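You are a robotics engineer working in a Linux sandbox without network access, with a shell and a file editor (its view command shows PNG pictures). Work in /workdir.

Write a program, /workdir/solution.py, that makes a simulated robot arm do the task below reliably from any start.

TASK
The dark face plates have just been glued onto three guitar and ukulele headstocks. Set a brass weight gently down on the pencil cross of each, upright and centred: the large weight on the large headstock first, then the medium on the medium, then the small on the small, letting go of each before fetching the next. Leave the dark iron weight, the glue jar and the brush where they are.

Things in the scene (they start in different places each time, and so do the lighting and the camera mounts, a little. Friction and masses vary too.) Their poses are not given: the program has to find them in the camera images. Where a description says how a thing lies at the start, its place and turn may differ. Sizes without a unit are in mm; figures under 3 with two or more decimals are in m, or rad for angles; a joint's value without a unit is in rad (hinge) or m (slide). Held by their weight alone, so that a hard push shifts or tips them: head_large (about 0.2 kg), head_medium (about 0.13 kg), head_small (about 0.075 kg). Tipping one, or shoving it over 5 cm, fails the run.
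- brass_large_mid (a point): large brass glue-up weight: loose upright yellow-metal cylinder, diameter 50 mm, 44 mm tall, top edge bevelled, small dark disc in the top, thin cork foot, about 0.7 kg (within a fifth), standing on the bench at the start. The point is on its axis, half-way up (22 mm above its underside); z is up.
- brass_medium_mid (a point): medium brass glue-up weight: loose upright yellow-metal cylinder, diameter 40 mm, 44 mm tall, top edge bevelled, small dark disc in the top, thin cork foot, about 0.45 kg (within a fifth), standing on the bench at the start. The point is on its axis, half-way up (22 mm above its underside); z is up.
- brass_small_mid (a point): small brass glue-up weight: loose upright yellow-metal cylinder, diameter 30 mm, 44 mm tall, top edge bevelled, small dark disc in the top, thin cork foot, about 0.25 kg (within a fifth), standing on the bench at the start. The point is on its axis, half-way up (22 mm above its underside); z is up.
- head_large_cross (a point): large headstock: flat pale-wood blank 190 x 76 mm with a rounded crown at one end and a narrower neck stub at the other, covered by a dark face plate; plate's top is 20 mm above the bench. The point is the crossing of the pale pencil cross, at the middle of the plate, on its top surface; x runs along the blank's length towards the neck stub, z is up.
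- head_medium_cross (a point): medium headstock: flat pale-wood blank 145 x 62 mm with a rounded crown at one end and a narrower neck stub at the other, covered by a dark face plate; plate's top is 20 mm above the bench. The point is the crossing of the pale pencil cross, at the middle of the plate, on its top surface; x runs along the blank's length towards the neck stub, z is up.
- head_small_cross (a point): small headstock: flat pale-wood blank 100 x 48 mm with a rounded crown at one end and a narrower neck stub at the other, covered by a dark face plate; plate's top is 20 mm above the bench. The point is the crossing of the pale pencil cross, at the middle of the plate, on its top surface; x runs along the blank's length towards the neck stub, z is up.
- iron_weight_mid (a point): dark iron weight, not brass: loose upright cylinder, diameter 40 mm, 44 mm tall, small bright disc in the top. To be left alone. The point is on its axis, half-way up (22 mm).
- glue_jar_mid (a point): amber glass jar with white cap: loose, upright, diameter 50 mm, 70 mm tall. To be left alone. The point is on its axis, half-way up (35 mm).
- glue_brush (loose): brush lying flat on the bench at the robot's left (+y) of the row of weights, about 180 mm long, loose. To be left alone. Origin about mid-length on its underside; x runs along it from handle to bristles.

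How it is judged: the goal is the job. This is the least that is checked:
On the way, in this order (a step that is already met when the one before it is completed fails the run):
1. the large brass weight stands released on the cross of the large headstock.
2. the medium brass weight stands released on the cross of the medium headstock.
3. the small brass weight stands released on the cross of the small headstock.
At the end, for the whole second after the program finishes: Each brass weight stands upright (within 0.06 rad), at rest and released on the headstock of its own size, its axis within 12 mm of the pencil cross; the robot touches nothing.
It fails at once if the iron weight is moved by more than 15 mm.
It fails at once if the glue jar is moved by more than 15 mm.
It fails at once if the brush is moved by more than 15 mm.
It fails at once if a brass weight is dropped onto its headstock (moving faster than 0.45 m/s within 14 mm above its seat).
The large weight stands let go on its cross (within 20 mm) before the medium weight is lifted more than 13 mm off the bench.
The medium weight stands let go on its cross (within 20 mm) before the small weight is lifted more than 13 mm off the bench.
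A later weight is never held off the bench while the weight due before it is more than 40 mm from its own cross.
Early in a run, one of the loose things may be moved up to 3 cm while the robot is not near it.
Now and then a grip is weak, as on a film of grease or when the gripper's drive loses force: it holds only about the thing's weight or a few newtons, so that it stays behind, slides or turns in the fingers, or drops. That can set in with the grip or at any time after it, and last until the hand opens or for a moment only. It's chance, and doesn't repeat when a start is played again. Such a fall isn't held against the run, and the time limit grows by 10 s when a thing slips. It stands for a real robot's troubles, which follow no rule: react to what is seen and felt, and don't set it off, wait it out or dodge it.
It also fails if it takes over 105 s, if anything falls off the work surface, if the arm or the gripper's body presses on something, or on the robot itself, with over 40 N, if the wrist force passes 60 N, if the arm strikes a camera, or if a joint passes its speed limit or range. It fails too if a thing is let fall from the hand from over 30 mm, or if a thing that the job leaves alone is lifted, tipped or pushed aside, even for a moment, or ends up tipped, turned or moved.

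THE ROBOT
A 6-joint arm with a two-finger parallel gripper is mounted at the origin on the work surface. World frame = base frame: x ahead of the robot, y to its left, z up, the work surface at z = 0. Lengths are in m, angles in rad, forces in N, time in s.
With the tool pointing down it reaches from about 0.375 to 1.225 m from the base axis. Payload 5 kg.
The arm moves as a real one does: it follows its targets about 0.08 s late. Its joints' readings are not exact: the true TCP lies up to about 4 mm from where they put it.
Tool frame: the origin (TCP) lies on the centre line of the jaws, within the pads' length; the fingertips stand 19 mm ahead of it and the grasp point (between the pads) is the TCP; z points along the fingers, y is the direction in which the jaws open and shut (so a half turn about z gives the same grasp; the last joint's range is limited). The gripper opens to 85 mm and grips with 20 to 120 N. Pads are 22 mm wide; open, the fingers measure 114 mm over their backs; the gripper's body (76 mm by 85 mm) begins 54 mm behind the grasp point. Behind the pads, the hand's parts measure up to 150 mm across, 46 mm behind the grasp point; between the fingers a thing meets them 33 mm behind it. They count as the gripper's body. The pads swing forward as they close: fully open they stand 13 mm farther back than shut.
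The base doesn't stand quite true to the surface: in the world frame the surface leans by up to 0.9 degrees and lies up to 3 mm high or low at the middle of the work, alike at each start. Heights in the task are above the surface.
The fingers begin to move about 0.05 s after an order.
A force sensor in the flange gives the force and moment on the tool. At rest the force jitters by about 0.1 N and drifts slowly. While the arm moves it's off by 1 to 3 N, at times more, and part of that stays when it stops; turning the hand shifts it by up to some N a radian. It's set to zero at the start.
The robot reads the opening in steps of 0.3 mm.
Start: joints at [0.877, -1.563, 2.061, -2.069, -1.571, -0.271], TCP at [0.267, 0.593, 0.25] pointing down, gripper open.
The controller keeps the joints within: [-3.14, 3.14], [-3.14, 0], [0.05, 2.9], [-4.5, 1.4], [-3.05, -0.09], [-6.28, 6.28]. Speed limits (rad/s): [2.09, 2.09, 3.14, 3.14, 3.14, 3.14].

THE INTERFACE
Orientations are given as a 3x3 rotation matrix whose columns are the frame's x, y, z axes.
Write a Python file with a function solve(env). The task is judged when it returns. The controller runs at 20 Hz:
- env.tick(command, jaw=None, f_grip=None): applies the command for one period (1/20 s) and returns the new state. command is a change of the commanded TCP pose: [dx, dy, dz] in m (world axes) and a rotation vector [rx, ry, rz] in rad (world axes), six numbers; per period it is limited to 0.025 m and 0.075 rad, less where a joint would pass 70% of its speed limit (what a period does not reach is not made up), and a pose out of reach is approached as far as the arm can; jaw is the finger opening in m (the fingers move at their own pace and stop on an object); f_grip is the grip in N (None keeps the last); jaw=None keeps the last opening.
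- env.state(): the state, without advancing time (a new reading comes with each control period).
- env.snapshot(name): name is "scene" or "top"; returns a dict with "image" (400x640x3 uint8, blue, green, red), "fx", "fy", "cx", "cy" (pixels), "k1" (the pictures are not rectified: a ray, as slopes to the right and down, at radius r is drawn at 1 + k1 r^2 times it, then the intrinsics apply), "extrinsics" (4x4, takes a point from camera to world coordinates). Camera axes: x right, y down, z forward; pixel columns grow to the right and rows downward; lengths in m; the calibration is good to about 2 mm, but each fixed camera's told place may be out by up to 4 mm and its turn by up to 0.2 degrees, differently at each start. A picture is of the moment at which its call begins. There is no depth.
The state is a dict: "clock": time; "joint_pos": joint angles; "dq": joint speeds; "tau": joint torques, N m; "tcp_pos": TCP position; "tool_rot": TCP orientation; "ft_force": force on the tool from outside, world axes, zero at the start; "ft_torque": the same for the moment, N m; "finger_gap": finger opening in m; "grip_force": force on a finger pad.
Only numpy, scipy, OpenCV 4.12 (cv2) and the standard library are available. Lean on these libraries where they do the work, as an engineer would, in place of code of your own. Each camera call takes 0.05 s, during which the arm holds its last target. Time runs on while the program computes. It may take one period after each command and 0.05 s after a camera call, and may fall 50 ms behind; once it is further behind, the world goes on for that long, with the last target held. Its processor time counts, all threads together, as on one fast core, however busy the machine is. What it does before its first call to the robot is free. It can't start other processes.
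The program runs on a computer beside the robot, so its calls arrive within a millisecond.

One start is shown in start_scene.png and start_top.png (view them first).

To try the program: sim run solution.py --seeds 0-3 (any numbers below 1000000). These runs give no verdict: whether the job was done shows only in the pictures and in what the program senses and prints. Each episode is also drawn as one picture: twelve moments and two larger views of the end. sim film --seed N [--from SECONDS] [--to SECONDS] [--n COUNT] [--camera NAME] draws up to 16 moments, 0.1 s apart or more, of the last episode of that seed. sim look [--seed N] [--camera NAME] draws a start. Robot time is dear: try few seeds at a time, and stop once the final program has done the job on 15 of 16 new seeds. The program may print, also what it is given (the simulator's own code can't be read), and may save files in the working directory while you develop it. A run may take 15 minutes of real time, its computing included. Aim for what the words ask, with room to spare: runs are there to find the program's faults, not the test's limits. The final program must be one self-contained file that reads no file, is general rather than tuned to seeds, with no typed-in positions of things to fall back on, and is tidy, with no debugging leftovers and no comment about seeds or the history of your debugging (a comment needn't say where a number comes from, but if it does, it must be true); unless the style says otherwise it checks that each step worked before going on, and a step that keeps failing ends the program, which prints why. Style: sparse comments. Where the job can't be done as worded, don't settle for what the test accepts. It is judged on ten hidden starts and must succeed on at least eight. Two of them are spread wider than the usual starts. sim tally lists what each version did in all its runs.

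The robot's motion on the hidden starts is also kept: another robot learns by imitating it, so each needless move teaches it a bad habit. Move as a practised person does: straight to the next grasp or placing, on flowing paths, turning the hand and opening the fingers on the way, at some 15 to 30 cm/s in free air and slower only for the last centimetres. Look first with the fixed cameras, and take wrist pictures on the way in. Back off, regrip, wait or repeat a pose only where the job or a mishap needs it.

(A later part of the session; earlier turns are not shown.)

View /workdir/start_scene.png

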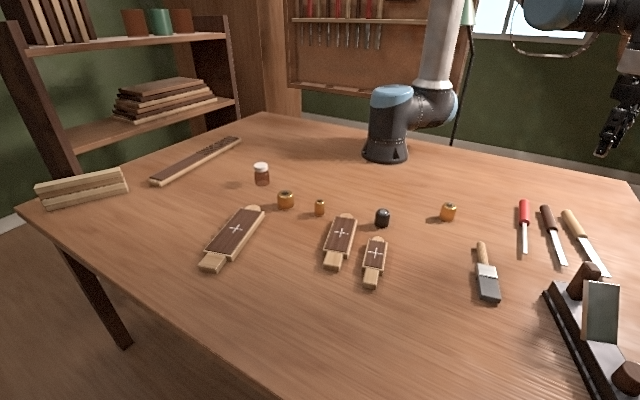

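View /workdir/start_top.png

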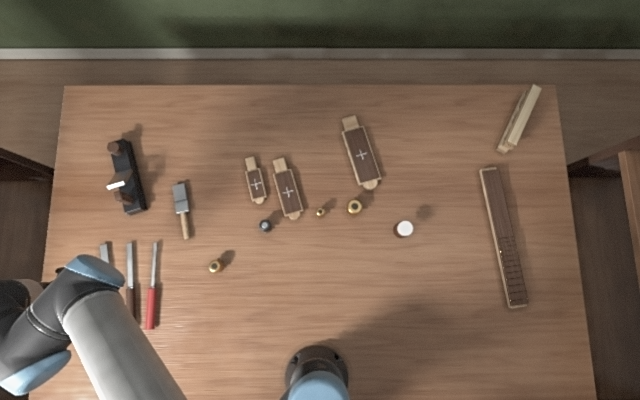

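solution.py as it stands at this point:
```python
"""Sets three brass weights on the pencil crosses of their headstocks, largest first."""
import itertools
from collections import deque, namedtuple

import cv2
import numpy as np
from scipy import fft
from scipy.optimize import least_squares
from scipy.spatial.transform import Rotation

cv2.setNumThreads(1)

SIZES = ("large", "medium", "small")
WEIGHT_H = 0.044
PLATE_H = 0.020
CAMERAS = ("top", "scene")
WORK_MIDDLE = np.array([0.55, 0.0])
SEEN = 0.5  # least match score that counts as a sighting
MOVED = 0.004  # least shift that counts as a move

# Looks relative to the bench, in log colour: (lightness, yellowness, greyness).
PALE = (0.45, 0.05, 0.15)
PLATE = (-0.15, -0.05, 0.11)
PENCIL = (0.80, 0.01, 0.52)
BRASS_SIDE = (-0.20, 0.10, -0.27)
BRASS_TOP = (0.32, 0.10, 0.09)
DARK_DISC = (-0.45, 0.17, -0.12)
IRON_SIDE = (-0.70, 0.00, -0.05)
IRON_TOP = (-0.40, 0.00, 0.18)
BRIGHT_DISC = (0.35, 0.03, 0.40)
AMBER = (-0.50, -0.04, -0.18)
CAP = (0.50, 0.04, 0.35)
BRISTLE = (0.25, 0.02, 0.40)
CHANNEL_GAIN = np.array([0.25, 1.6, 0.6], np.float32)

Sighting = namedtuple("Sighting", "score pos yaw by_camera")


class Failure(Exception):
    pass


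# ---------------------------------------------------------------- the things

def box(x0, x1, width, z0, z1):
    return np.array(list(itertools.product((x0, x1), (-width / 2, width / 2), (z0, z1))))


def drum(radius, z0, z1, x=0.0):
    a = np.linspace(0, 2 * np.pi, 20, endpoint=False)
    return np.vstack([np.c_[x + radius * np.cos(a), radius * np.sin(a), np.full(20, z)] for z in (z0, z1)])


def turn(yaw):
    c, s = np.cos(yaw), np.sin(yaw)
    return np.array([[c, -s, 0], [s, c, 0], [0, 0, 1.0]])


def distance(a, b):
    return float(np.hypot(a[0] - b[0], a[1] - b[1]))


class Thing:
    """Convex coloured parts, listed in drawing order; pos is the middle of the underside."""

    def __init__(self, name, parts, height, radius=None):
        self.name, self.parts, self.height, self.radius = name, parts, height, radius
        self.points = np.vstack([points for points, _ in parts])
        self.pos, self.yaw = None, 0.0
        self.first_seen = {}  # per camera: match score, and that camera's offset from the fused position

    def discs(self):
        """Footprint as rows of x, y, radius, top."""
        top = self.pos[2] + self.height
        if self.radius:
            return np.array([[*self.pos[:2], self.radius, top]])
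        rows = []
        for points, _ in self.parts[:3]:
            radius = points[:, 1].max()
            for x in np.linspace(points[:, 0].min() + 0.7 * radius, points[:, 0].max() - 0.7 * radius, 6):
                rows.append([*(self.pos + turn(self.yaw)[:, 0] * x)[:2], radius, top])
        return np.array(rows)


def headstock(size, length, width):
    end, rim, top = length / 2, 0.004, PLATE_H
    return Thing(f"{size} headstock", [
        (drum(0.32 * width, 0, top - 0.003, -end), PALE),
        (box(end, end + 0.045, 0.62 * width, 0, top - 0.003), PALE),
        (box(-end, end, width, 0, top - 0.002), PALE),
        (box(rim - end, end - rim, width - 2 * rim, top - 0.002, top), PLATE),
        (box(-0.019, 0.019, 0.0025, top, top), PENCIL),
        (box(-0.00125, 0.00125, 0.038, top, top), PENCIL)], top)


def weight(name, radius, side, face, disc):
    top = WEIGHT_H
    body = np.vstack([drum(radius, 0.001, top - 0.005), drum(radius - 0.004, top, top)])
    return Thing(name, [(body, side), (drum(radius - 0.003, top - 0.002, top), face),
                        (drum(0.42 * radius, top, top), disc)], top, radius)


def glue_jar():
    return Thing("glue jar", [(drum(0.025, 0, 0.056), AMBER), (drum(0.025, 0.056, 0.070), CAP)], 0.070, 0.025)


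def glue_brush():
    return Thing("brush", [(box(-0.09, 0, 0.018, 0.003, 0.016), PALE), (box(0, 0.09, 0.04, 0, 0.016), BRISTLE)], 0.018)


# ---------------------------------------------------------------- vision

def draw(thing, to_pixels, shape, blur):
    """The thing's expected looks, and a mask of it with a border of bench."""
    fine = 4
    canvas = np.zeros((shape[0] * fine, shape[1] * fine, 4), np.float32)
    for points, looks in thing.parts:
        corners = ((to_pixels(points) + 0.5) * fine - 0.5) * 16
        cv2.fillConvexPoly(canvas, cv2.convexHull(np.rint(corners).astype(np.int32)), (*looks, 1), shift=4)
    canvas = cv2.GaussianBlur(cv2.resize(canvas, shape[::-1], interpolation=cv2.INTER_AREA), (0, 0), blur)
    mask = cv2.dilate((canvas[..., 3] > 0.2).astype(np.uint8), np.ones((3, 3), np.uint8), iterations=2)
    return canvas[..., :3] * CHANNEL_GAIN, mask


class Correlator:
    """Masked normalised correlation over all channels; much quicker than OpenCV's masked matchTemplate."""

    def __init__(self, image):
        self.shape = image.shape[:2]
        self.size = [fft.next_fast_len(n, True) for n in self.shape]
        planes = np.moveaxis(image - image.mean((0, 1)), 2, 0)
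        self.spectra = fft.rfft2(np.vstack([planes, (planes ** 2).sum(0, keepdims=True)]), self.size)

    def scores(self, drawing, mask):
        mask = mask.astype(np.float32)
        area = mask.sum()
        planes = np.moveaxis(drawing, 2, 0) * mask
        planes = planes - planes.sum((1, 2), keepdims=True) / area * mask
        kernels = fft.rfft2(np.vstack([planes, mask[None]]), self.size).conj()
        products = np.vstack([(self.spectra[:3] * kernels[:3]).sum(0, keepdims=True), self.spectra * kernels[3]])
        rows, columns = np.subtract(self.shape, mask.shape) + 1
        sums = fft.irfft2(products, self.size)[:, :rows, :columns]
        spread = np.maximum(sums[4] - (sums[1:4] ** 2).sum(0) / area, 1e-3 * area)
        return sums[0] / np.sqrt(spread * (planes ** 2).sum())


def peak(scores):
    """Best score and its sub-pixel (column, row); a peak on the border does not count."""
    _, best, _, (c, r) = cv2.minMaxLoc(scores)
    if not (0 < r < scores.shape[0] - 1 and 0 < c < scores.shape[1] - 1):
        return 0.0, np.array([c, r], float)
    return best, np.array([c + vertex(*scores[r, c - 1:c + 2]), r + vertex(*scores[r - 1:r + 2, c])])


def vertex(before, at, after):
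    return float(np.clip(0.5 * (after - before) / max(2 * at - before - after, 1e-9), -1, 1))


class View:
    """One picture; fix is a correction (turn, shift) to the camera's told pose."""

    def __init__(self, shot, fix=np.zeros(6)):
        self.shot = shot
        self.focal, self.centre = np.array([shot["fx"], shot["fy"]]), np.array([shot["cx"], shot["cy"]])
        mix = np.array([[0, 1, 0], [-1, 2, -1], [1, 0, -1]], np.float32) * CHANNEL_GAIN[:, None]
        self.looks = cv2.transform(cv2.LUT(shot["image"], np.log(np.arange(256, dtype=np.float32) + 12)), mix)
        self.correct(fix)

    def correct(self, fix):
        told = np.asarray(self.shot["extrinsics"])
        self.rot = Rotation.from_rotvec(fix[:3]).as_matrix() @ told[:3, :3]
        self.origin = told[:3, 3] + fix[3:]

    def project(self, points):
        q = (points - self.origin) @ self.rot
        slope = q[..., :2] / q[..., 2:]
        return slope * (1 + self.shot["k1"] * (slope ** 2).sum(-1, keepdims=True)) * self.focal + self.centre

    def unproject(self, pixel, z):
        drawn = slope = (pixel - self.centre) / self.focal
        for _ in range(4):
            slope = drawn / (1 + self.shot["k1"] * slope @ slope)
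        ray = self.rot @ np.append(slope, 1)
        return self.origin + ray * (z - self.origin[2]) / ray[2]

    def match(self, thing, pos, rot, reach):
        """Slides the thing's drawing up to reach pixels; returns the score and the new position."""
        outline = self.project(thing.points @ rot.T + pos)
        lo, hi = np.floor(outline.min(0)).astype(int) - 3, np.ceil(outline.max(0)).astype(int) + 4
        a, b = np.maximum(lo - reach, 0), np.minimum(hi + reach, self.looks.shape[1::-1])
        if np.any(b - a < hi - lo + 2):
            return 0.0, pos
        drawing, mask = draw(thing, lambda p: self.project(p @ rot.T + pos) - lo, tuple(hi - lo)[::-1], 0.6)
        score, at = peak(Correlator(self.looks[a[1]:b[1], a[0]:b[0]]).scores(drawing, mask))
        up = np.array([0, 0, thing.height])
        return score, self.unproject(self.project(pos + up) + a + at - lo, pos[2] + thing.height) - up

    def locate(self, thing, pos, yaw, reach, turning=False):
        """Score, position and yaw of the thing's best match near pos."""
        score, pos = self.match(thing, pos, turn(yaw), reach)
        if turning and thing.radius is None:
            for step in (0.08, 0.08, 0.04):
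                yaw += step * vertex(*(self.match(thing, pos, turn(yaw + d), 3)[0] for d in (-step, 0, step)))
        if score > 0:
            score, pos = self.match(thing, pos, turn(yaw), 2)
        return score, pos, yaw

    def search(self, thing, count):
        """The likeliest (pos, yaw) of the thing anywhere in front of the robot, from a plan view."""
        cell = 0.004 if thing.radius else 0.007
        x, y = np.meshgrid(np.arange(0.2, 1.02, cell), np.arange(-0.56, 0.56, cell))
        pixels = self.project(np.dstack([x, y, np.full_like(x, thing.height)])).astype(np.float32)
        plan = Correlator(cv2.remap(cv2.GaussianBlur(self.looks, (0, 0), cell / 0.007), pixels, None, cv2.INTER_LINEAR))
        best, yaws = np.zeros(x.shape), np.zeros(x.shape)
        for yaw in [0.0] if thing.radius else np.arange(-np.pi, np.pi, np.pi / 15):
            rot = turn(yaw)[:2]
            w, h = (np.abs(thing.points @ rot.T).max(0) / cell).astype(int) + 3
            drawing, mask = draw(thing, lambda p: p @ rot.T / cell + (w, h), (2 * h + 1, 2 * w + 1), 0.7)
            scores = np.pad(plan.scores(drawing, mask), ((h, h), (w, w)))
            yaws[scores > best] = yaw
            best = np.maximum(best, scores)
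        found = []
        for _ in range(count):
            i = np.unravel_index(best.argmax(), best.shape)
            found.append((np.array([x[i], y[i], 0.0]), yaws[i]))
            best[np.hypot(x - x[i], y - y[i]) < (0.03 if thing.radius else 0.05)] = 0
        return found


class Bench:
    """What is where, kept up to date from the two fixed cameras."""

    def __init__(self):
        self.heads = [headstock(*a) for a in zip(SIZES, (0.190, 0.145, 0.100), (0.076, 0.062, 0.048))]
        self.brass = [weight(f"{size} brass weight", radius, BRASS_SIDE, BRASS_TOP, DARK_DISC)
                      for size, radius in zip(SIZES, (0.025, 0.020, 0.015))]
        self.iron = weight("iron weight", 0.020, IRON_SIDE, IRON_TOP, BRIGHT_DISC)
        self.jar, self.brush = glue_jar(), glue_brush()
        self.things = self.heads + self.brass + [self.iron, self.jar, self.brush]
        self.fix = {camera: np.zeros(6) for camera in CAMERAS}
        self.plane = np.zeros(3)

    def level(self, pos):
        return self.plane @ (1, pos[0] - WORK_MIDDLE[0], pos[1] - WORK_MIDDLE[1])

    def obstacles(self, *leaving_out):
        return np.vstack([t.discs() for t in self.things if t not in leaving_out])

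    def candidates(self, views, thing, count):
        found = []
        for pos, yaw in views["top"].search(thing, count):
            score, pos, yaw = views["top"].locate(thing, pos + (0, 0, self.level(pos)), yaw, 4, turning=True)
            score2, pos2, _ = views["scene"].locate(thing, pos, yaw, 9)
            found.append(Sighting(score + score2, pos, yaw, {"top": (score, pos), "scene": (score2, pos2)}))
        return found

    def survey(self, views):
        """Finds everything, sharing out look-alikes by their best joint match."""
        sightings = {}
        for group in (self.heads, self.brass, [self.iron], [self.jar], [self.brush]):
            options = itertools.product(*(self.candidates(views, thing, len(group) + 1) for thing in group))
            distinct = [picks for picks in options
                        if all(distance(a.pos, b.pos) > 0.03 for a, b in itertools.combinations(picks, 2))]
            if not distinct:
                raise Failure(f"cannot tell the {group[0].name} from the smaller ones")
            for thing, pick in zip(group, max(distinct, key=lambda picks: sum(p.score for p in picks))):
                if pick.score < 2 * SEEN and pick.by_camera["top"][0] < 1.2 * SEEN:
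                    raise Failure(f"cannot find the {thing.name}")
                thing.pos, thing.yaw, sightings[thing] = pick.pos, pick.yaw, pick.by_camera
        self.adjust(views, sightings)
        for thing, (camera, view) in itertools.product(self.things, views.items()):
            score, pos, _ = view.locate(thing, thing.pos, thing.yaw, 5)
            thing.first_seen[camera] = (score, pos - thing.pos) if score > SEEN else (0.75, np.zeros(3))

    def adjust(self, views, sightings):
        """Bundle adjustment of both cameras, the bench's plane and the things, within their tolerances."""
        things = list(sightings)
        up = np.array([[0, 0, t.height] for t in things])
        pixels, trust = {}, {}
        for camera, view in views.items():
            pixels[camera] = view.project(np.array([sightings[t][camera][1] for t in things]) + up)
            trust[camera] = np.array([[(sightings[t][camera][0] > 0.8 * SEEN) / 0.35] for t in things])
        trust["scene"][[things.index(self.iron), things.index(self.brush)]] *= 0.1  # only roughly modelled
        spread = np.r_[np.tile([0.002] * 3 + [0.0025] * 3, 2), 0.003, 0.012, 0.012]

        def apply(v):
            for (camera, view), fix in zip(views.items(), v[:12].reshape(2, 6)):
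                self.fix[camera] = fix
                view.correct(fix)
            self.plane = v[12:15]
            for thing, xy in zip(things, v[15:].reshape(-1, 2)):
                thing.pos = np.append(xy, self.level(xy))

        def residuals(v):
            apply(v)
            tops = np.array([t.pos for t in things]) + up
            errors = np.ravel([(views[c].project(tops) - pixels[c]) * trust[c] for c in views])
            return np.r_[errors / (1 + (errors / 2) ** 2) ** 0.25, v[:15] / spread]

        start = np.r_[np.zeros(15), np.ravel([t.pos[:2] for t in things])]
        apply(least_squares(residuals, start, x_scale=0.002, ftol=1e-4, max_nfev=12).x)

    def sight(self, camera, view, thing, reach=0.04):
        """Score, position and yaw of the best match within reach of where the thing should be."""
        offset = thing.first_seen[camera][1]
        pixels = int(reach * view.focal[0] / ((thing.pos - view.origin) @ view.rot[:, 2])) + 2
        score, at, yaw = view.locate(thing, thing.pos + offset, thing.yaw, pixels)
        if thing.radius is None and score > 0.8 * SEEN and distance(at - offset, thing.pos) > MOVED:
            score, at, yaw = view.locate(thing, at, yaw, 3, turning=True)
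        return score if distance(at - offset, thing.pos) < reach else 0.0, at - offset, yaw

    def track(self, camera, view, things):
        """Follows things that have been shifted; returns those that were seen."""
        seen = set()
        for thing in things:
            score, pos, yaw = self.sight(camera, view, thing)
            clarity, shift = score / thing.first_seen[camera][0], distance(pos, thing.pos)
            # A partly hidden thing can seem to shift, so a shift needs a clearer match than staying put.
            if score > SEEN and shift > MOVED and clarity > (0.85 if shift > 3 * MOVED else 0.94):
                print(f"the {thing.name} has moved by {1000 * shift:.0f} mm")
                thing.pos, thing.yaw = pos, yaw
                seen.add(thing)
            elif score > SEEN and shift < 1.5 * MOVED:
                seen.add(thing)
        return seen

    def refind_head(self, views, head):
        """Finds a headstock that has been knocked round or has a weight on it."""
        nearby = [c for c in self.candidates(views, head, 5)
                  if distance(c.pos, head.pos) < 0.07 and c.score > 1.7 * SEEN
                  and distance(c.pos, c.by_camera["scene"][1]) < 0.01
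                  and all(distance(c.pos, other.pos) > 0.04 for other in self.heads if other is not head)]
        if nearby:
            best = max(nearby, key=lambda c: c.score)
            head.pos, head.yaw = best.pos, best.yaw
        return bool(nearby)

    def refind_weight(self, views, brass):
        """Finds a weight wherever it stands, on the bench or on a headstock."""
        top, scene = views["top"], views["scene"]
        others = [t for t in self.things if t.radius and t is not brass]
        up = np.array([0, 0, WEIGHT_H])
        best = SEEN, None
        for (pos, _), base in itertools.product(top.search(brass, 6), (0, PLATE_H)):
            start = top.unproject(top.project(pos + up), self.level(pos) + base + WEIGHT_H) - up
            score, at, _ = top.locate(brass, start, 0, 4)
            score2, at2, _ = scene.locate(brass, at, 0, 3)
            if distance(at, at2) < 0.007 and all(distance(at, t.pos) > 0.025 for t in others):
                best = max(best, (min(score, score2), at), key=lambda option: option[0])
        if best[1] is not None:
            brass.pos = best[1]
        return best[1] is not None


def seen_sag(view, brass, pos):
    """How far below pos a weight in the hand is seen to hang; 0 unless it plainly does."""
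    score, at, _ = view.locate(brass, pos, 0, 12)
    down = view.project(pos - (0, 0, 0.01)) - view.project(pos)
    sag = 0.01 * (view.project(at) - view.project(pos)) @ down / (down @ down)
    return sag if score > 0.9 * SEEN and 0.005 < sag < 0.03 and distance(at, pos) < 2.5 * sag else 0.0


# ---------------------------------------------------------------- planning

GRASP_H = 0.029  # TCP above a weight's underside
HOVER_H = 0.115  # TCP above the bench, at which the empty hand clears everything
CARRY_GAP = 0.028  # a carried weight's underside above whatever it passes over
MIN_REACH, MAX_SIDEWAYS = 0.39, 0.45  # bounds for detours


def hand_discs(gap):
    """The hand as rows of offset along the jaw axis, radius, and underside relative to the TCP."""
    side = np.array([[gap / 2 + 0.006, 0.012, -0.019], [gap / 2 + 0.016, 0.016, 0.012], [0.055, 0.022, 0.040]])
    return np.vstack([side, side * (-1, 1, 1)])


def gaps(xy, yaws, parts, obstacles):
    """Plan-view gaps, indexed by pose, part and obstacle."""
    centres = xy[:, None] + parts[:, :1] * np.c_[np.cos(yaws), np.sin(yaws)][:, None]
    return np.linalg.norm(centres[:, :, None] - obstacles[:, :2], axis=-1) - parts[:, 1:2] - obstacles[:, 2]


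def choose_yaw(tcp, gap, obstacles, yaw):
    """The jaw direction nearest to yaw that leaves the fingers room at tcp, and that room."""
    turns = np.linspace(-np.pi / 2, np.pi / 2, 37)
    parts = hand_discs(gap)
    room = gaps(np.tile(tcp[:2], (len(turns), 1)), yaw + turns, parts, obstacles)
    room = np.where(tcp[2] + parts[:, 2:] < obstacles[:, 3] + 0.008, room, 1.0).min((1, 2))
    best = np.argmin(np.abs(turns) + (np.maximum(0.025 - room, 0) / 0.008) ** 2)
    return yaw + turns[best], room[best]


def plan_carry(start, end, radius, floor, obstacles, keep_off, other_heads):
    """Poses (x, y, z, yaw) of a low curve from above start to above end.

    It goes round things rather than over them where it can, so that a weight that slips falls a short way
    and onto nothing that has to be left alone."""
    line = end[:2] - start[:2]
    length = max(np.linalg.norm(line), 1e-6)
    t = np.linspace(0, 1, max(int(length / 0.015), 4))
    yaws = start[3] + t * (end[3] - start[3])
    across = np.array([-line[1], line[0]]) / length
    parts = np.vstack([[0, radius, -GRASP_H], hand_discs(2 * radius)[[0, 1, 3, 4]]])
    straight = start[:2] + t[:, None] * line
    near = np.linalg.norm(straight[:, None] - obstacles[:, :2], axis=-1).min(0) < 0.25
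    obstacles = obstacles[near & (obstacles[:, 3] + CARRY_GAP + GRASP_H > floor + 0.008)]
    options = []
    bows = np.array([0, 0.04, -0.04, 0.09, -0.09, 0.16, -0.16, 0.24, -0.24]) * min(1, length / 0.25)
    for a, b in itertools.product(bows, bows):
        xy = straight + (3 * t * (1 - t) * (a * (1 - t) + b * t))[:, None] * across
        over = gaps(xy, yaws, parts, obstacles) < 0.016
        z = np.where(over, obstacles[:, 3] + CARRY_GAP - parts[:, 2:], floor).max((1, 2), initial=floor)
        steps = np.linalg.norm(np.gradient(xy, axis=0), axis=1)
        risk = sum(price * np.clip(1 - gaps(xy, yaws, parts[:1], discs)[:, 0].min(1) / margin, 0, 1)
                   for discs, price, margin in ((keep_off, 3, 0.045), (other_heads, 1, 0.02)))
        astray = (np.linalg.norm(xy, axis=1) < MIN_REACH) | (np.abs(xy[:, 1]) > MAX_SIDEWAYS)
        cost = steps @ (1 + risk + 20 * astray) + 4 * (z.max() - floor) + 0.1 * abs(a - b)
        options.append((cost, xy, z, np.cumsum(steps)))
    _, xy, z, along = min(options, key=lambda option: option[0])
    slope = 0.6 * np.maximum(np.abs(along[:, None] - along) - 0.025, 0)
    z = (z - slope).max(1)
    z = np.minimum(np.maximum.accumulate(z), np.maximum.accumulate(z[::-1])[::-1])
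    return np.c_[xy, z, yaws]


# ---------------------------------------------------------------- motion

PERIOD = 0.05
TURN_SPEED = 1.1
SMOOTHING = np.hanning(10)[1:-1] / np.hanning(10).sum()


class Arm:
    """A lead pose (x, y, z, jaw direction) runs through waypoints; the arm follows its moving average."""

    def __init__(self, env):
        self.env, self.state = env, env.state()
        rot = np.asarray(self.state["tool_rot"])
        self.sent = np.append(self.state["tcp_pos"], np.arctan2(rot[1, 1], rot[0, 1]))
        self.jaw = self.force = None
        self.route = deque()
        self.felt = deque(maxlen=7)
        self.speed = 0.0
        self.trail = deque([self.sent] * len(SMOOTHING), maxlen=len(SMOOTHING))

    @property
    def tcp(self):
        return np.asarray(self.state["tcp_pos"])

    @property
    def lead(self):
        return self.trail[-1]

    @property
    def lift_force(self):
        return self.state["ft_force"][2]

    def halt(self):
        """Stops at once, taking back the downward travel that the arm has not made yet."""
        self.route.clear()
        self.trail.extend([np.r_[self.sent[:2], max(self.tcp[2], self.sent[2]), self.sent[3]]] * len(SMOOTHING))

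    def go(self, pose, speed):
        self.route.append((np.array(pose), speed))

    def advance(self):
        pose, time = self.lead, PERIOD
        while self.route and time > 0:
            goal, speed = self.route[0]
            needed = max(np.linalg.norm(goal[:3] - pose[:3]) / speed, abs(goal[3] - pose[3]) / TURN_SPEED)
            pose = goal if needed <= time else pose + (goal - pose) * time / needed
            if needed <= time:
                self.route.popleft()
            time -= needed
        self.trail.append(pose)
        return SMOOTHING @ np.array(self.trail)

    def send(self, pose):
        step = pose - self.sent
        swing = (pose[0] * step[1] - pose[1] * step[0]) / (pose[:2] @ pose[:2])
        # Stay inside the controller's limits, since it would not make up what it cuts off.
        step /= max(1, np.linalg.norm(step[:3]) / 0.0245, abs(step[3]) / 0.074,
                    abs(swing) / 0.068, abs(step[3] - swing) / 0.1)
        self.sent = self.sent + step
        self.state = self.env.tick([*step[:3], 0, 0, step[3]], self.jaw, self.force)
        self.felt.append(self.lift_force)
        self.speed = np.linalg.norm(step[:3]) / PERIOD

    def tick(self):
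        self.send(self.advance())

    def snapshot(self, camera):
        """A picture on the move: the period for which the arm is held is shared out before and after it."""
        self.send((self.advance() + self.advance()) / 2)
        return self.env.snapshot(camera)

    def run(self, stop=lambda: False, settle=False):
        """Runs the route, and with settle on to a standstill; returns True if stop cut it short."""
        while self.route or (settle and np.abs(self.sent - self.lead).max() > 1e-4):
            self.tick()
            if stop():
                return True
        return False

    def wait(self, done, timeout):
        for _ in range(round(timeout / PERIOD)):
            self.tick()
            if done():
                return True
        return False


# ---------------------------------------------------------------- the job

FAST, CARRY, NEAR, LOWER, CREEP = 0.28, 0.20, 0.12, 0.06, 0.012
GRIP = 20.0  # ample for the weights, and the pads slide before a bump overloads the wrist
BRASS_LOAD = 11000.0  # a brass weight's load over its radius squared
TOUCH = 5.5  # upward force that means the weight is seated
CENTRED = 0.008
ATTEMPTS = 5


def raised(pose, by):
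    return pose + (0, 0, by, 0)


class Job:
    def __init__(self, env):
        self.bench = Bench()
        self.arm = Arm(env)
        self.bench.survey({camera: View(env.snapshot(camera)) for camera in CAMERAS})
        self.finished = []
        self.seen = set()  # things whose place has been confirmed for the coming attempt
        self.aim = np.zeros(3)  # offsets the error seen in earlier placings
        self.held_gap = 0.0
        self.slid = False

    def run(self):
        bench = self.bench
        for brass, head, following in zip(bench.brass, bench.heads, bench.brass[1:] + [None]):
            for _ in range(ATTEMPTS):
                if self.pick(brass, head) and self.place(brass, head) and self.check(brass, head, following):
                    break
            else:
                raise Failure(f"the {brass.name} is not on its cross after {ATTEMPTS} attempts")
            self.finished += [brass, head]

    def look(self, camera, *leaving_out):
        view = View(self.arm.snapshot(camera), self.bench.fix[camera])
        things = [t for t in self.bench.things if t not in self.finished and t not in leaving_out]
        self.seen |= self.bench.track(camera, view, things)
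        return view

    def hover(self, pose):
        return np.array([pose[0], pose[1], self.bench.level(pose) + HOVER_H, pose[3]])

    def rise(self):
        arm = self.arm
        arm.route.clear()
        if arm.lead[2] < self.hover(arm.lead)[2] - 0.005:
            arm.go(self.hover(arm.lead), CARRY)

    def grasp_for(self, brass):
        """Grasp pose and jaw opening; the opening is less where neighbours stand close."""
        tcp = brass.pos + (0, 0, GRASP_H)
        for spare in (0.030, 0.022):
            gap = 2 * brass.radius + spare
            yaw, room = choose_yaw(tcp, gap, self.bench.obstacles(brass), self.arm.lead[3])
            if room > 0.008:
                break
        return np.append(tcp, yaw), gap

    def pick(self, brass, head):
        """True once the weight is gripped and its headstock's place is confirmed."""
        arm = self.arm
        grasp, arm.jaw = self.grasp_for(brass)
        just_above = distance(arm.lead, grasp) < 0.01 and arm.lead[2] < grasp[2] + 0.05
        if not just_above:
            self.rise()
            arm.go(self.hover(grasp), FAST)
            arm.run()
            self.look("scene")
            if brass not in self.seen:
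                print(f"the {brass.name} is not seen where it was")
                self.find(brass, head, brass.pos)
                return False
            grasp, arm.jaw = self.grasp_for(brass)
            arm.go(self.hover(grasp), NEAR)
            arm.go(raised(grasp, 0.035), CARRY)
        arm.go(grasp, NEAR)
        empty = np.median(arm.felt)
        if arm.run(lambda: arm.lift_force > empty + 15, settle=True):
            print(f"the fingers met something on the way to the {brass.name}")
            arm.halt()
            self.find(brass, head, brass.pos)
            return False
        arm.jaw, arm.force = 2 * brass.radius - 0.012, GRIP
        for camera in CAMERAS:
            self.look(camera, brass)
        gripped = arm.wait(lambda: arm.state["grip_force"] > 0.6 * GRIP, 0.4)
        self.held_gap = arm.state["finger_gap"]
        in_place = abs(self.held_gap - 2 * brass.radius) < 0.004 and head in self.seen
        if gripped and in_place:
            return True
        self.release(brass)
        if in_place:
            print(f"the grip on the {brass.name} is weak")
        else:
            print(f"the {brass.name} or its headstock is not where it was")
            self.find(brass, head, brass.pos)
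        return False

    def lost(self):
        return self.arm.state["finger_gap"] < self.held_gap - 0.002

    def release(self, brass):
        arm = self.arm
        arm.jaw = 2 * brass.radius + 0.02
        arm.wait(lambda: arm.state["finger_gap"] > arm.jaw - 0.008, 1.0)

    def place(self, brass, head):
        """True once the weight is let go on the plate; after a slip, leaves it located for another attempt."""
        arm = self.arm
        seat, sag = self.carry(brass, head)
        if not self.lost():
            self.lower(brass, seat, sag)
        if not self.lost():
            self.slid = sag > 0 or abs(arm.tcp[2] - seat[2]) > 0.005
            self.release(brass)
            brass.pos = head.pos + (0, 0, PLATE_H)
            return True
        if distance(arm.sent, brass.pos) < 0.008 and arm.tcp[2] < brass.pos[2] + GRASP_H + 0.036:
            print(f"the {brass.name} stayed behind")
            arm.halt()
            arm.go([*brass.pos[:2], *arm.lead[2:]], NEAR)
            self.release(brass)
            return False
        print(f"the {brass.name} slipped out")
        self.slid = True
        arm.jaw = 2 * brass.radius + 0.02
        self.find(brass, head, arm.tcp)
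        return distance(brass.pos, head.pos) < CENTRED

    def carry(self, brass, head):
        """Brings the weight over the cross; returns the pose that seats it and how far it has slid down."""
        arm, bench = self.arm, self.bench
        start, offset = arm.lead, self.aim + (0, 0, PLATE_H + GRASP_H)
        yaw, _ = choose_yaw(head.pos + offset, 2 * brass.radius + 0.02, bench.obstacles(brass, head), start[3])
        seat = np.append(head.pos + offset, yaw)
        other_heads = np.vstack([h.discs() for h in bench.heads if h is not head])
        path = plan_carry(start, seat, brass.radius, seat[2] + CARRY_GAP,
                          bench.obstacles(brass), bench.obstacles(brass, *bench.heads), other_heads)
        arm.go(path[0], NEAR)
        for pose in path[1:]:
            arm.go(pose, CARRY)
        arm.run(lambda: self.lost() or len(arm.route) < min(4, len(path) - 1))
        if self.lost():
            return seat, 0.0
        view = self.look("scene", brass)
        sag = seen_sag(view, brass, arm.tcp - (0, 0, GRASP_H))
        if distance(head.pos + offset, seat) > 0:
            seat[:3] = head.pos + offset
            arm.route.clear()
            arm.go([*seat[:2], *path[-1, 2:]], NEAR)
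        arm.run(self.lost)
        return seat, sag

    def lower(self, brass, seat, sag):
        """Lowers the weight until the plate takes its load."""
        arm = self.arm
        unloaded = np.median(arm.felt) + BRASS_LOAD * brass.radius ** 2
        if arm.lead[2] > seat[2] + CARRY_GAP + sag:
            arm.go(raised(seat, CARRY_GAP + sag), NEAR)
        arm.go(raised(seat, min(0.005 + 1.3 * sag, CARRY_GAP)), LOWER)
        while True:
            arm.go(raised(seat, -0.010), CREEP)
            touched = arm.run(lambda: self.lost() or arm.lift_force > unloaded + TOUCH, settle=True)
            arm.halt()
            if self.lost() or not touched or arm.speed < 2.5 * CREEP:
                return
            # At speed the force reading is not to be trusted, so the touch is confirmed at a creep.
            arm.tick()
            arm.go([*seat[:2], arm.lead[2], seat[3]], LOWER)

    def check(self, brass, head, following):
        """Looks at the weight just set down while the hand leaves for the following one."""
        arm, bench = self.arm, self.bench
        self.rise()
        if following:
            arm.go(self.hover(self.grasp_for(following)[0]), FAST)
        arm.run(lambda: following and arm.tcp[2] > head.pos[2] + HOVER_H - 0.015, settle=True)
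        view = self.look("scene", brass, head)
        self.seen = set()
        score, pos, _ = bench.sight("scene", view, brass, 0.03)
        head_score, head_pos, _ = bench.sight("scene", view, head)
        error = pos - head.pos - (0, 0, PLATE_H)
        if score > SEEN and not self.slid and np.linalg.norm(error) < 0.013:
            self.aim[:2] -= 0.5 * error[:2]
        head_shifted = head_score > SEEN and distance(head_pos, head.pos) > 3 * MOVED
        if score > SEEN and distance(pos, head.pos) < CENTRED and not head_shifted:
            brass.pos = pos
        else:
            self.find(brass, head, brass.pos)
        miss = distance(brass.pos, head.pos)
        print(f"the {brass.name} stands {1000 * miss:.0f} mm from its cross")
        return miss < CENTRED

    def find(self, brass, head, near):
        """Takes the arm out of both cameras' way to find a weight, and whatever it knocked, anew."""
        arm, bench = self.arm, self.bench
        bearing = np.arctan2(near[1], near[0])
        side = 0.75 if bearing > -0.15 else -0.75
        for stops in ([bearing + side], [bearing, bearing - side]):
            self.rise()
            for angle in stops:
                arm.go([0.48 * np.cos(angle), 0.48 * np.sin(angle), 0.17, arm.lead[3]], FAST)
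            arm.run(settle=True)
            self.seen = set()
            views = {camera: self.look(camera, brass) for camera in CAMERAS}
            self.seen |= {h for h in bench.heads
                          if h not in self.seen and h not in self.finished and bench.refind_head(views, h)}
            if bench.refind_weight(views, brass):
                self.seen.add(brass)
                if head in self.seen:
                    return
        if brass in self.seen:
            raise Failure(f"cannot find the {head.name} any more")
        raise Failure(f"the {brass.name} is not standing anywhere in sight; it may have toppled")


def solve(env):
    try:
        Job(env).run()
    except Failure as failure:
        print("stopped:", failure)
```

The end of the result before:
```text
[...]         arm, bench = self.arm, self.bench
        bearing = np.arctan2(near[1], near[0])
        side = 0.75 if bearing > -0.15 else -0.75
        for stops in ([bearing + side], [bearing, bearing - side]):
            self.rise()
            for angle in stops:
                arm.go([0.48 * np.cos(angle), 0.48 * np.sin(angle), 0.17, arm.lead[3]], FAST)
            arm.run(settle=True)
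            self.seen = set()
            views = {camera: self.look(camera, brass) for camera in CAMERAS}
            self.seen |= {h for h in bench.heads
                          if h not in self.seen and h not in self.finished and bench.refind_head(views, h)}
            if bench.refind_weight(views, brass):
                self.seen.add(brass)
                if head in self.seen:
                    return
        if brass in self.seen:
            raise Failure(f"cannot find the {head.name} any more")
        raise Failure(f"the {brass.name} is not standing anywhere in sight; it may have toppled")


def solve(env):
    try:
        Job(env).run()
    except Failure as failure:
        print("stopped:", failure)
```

```bash
cd /workdir; python3 - <<'E'
s=open('mot.py').read()
s=s.replace('''confirmed at a creep.
            arm.tick()
''','''confirmed at a creep.
            for _ in range(3):
                arm.tick()
''')
open('mot.py','w').write(s)
E
cat vis.py mot.py > solution.py; sim run solution.py --seeds 1000-1007
```

```text
seed 1000: ran (21.67 s, 0.37 s of it while the program computed)
  peaks (forces smoothed over 0.04 s; joint_speed as a share of its limit): {'wrist_N': 13.64, 'joint_speed': 0.36}
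  printed:
    the large headstock has moved by 20 mm
    the large brass weight stands 1 mm from its cross
    the medium brass weight stayed behind
    the medium brass weight stands 0 mm from its cross
    the small brass weight stands 1 mm from its cross
seed 1001: ran (21.56 s, 0.41 s of it while the program computed)
  peaks (forces smoothed over 0.04 s; joint_speed as a share of its limit): {'wrist_N': 24.57, 'joint_speed': 0.47}
  printed:
    the small headstock has moved by 18 mm
    the large brass weight stands 1 mm from its cross
    the medium brass weight stands 0 mm from its cross
    the small brass weight stands 2 mm from its cross
seed 1002: ran (21.77 s, 0.72 s of it while the program computed)
  peaks (forces smoothed over 0.04 s; joint_speed as a share of its limit): {'wrist_N': 15.07, 'joint_speed': 0.34}
  printed:
    the medium brass weight has moved by 27 mm
    the large brass weight stands 2 mm from its cross
    the medium brass weight stands 0 mm from its cross
    the small brass weight stayed behind
    the small brass weight stands 1 mm from its cross
seed 1003: ran (23.12 s, 0.47 s of it while the program computed)
  peaks (forces smoothed over 0.04 s; joint_speed as a share of its limit): {'wrist_N': 13.78, 'joint_speed': 0.33}
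  printed:
    the medium headstock has moved by 20 mm
    the large brass weight stands 2 mm from its cross
    the medium brass weight stands 3 mm from its cross
    the small brass weight stands 0 mm from its cross
seed 1004: ran (20.08 s, 0.48 s of it while the program computed)
  peaks (forces smoothed over 0.04 s; joint_speed as a share of its limit): {'wrist_N': 17.39, 'joint_speed': 0.55}
  printed:
    the large brass weight has moved by 24 mm
    the large brass weight stands 1 mm from its cross
    the medium brass weight stands 3 mm from its cross
    the small brass weight stands 2 mm from its cross
seed 1005: ran (22.45 s, 0.75 s of it while the program computed)
  peaks (forces smoothed over 0.04 s; joint_speed as a share of its limit): {'wrist_N': 15.09, 'joint_speed': 0.33}
  printed:
    the small brass weight has moved by 18 mm
    the large brass weight stands 3 mm from its cross
    the medium brass weight stands 4 mm from its cross
    the small brass weight stands 3 mm from its cross
seed 1006: ran (22.57 s, 0.38 s of it while the program computed)
  peaks (forces smoothed over 0.04 s; joint_speed as a share of its limit): {'wrist_N': 19.8, 'joint_speed': 0.3}
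  printed:
    the medium headstock has moved by 31 mm
    the large brass weight stands 4 mm from its cross
    the medium brass weight stands 4 mm from its cross
    the small brass weight stands 3 mm from its cross
seed 1007: ran (23.69 s, 0.39 s of it while the program computed)
  peaks (forces smoothed over 0.04 s; joint_speed as a share of its limit): {'wrist_N': 17.61, 'joint_speed': 0.41}
  printed:
    the small brass weight has moved by 17 mm
    the large brass weight stands 3 mm from its cross
    the medium brass weight stands 2 mm from its cross
    the small brass weight stands 2 mm from its cross
seed 1000 drawn, picture: /workdir/pics/film_56_1000.png
seed 1001 drawn, picture: /workdir/pics/film_56_1001.png
seed 1002 drawn, picture: /workdir/pics/film_56_1002.png
seed 1003 drawn, picture: /workdir/pics/film_56_1003.png
seed 1004 drawn, picture: /workdir/pics/film_56_1004.png
seed 1005 drawn, picture: /workdir/pics/film_56_1005.png
seed 1006 drawn, picture: /workdir/pics/film_56_1006.png
seed 1007 drawn, picture: /workdir/pics/film_56_1007.png
8 run
```

```bash
cd /workdir; sim run solution.py --seeds 1008-1015 | grep -v drawn; python3 - <<'E'
import cv2,glob,numpy as np
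for k in (0,1):
    ims=[]
    for s in range(1000+8*k,1008+8*k):
        im=cv2.imread(glob.glob(f'pics/film_*_{s}.png')[0])[675:]
        ims.append(cv2.resize(np.hstack([im[130:330,130:450],im[170:370,720:1100]]),None,fx=1.38,fy=1.38,interpolation=cv2.INTER_CUBIC))
    cv2.imwrite(f'pics/end{k}.png',np.vstack([np.hstack(ims[i:i+2]) for i in range(0,8,2)]))
E
```

View /workdir/pics/end0.png

View /workdir/pics/end1.png

```text
seed 1008: ran (20.21 s, 0.46 s of it while the program computed)
  peaks (forces smoothed over 0.04 s; joint_speed as a share of its limit): {'wrist_N': 20.64, 'joint_speed': 0.38}
  printed:
    the medium headstock has moved by 28 mm
    the large brass weight stands 1 mm from its cross
    the medium brass weight stands 1 mm from its cross
    the small brass weight stands 0 mm from its cross
seed 1009: ran (21.23 s, 0.43 s of it while the program computed)
  peaks (forces smoothed over 0.04 s; joint_speed as a share of its limit): {'wrist_N': 15.62, 'joint_speed': 0.36}
  printed:
    the medium brass weight has moved by 24 mm
    the large brass weight stands 3 mm from its cross
    the medium brass weight stands 3 mm from its cross
    the small brass weight stands 1 mm from its cross
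seed 1010: ran (22.32 s, 0.42 s of it while the program computed)
  peaks (forces smoothed over 0.04 s; joint_speed as a share of its limit): {'wrist_N': 20.46, 'joint_speed': 0.32}
  printed:
    the large brass weight has moved by 20 mm
    the large brass weight stands 3 mm from its cross
    the medium brass weight stands 2 mm from its cross
    the small brass weight stands 1 mm from its cross
seed 1011: ran (21.27 s, 0.42 s of it while the program computed)
  peaks (forces smoothed over 0.04 s; joint_speed as a share of its limit): {'wrist_N': 12.98, 'joint_speed': 0.27}
  printed:
    the large headstock has moved by 23 mm
    the large brass weight stands 1 mm from its cross
    the medium brass weight stands 2 mm from its cross
    the small brass weight stands 2 mm from its cross
seed 1012: ran (22.97 s, 0.37 s of it while the program computed)
  peaks (forces smoothed over 0.04 s; joint_speed as a share of its limit): {'wrist_N': 17.63, 'joint_speed': 0.48}
  printed:
    the small brass weight has moved by 23 mm
    the large brass weight stands 1 mm from its cross
    the medium brass weight stands 1 mm from its cross
    the small brass weight stands 1 mm from its cross
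seed 1013: ran (21.1 s, 0.35 s of it while the program computed)
  peaks (forces smoothed over 0.04 s; joint_speed as a share of its limit): {'wrist_N': 16.22, 'joint_speed': 0.36}
  printed:
    the large headstock has moved by 16 mm
    the large brass weight stayed behind
    the large brass weight stands 3 mm from its cross
    the medium brass weight stands 3 mm from its cross
    the small brass weight stands 4 mm from its cross
seed 1014: ran (22.53 s, 0.43 s of it while the program computed)
  peaks (forces smoothed over 0.04 s; joint_speed as a share of its limit): {'wrist_N': 12.89, 'joint_speed': 0.39}
  printed:
    the large brass weight has moved by 18 mm
    the glue jar has moved by 5 mm
    the glue jar has moved by 5 mm
    the large brass weight stands 1 mm from its cross
    the medium brass weight stands 2 mm from its cross
    the small brass weight stands 2 mm from its cross
seed 1015: ran (20.35 s, 0.45 s of it while the program computed)
  peaks (forces smoothed over 0.04 s; joint_speed as a share of its limit): {'wrist_N': 16.06, 'joint_speed': 0.36}
  printed:
    the medium headstock has moved by 21 mm
    the large brass weight stands 4 mm from its cross
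    the medium brass weight stands 2 mm from its cross
    the small brass weight stands 3 mm from its cross
8 run
```

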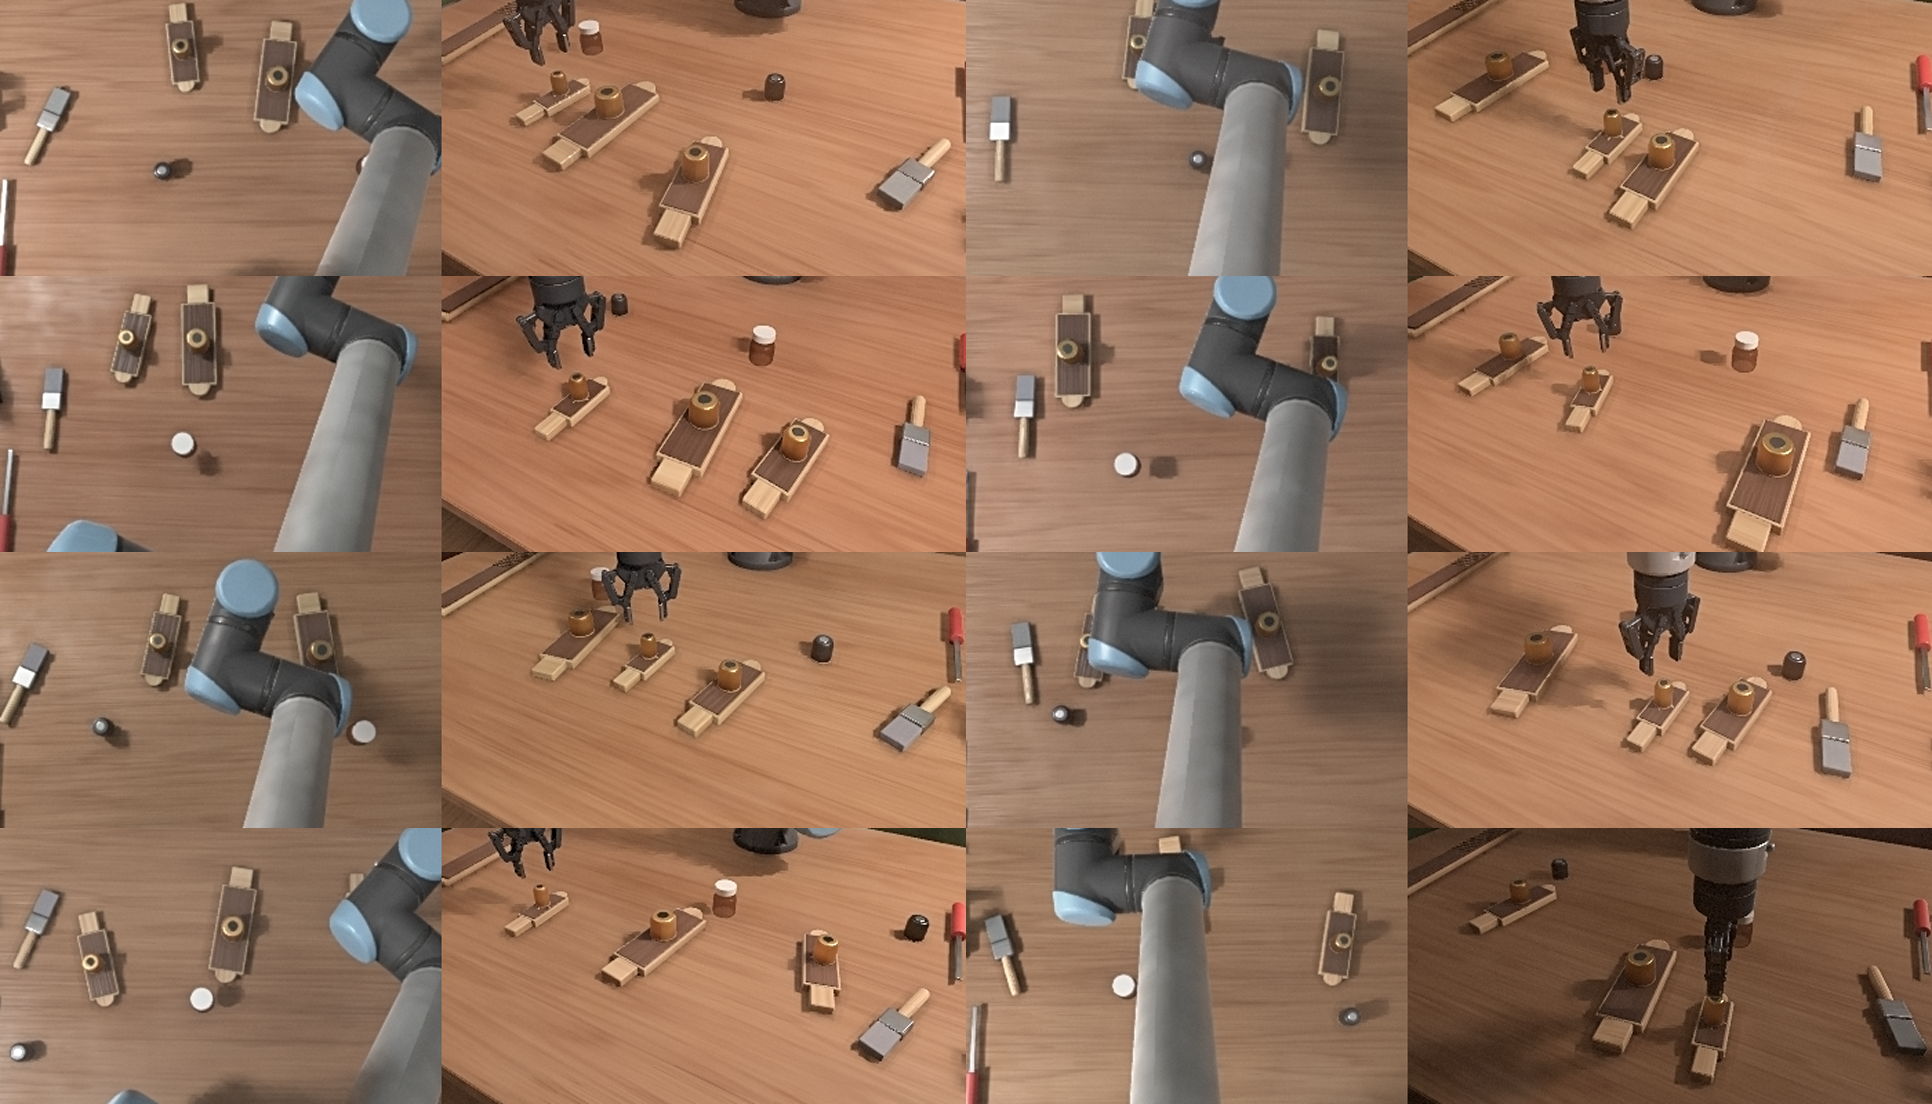

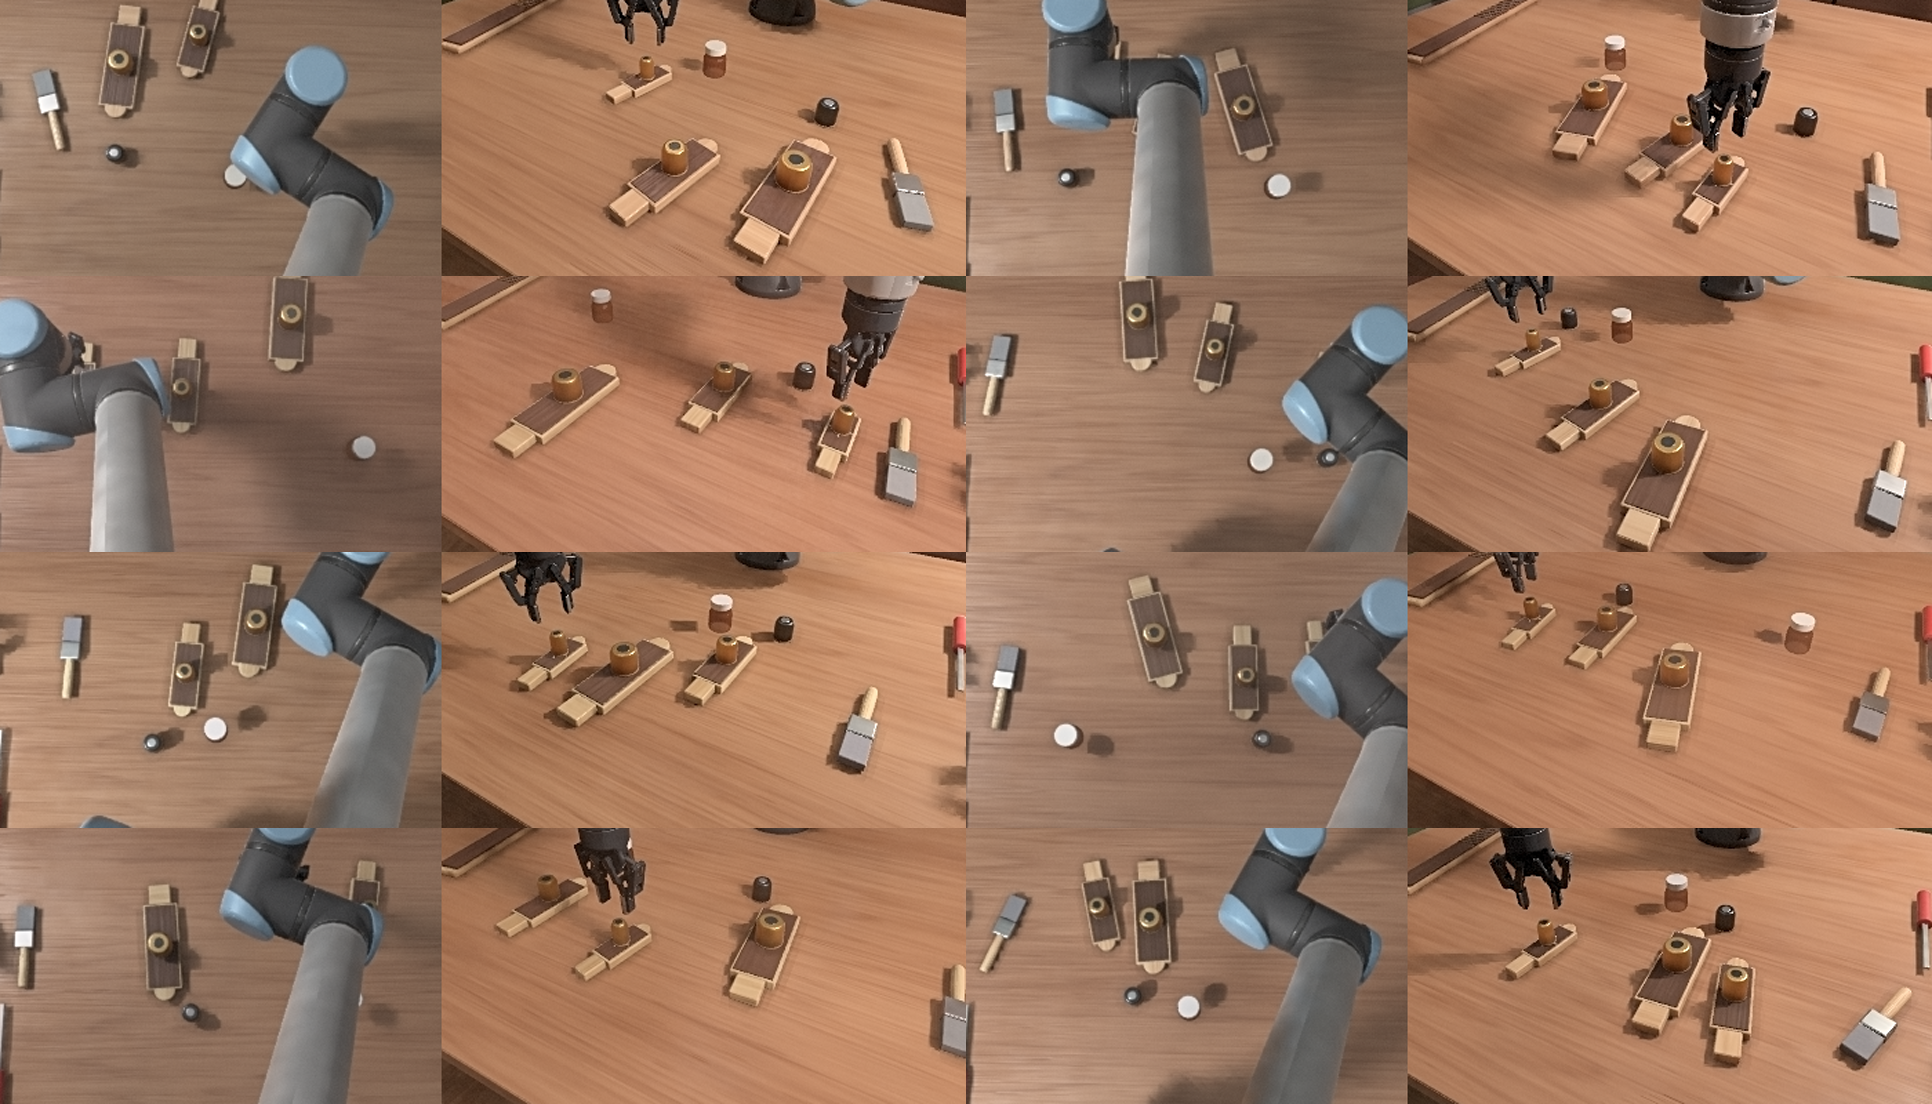

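```bash
cd /workdir; sim film --seed 1014 --from 2 --to 9.5 --n 16 --camera scene; sim tally | tail -8; grep -n -i -e seed -e CLK -e 'open(' solution.py
```

View /workdir/pics/film_57_1014.png

```text
picture: /workdir/pics/part_1_1014.png
version 2, cap.py: 24 runs, on seeds 0-23; peak wrist force 0 N, highest fall 0 mm, largest shift of a thing to be left alone 0 mm
version 3, dev.py: 1 runs, on seeds 0; peak wrist force 26 N, highest fall 18 mm, largest shift of a thing to be left alone 0 mm
version 4, dev.py: 4 runs, on seeds 1-4; peak wrist force 22 N, highest fall 0 mm, largest shift of a thing to be left alone 0 mm
version 5, dev.py: 2 runs, on seeds 5-6; peak wrist force 52 N, highest fall 0 mm, largest shift of a thing to be left alone 0 mm
version 6, dev.py: 6 runs, on seeds 7-8,10,13-14,18; peak wrist force 16 N, highest fall 0 mm, largest shift of a thing to be left alone 0 mm
version 7, dev.py: 4 runs, on seeds 3,7,10,13; peak wrist force 36 N, highest fall 31 mm, largest shift of a thing to be left alone 0 mm
version 8, dev.py: 5 runs, on seeds 9,11-13,15; peak wrist force 20 N, highest fall 31 mm, largest shift of a thing to be left alone 1 mm
version 9, solution.py as it stands: 16 runs, on seeds 1000-1015; peak wrist force 25 N, highest fall 0 mm, largest shift of a thing to be left alone 0 mm
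```

```text
The path /workdir/pics/film_57_1014.png does not exist. Please provide a valid path.
```

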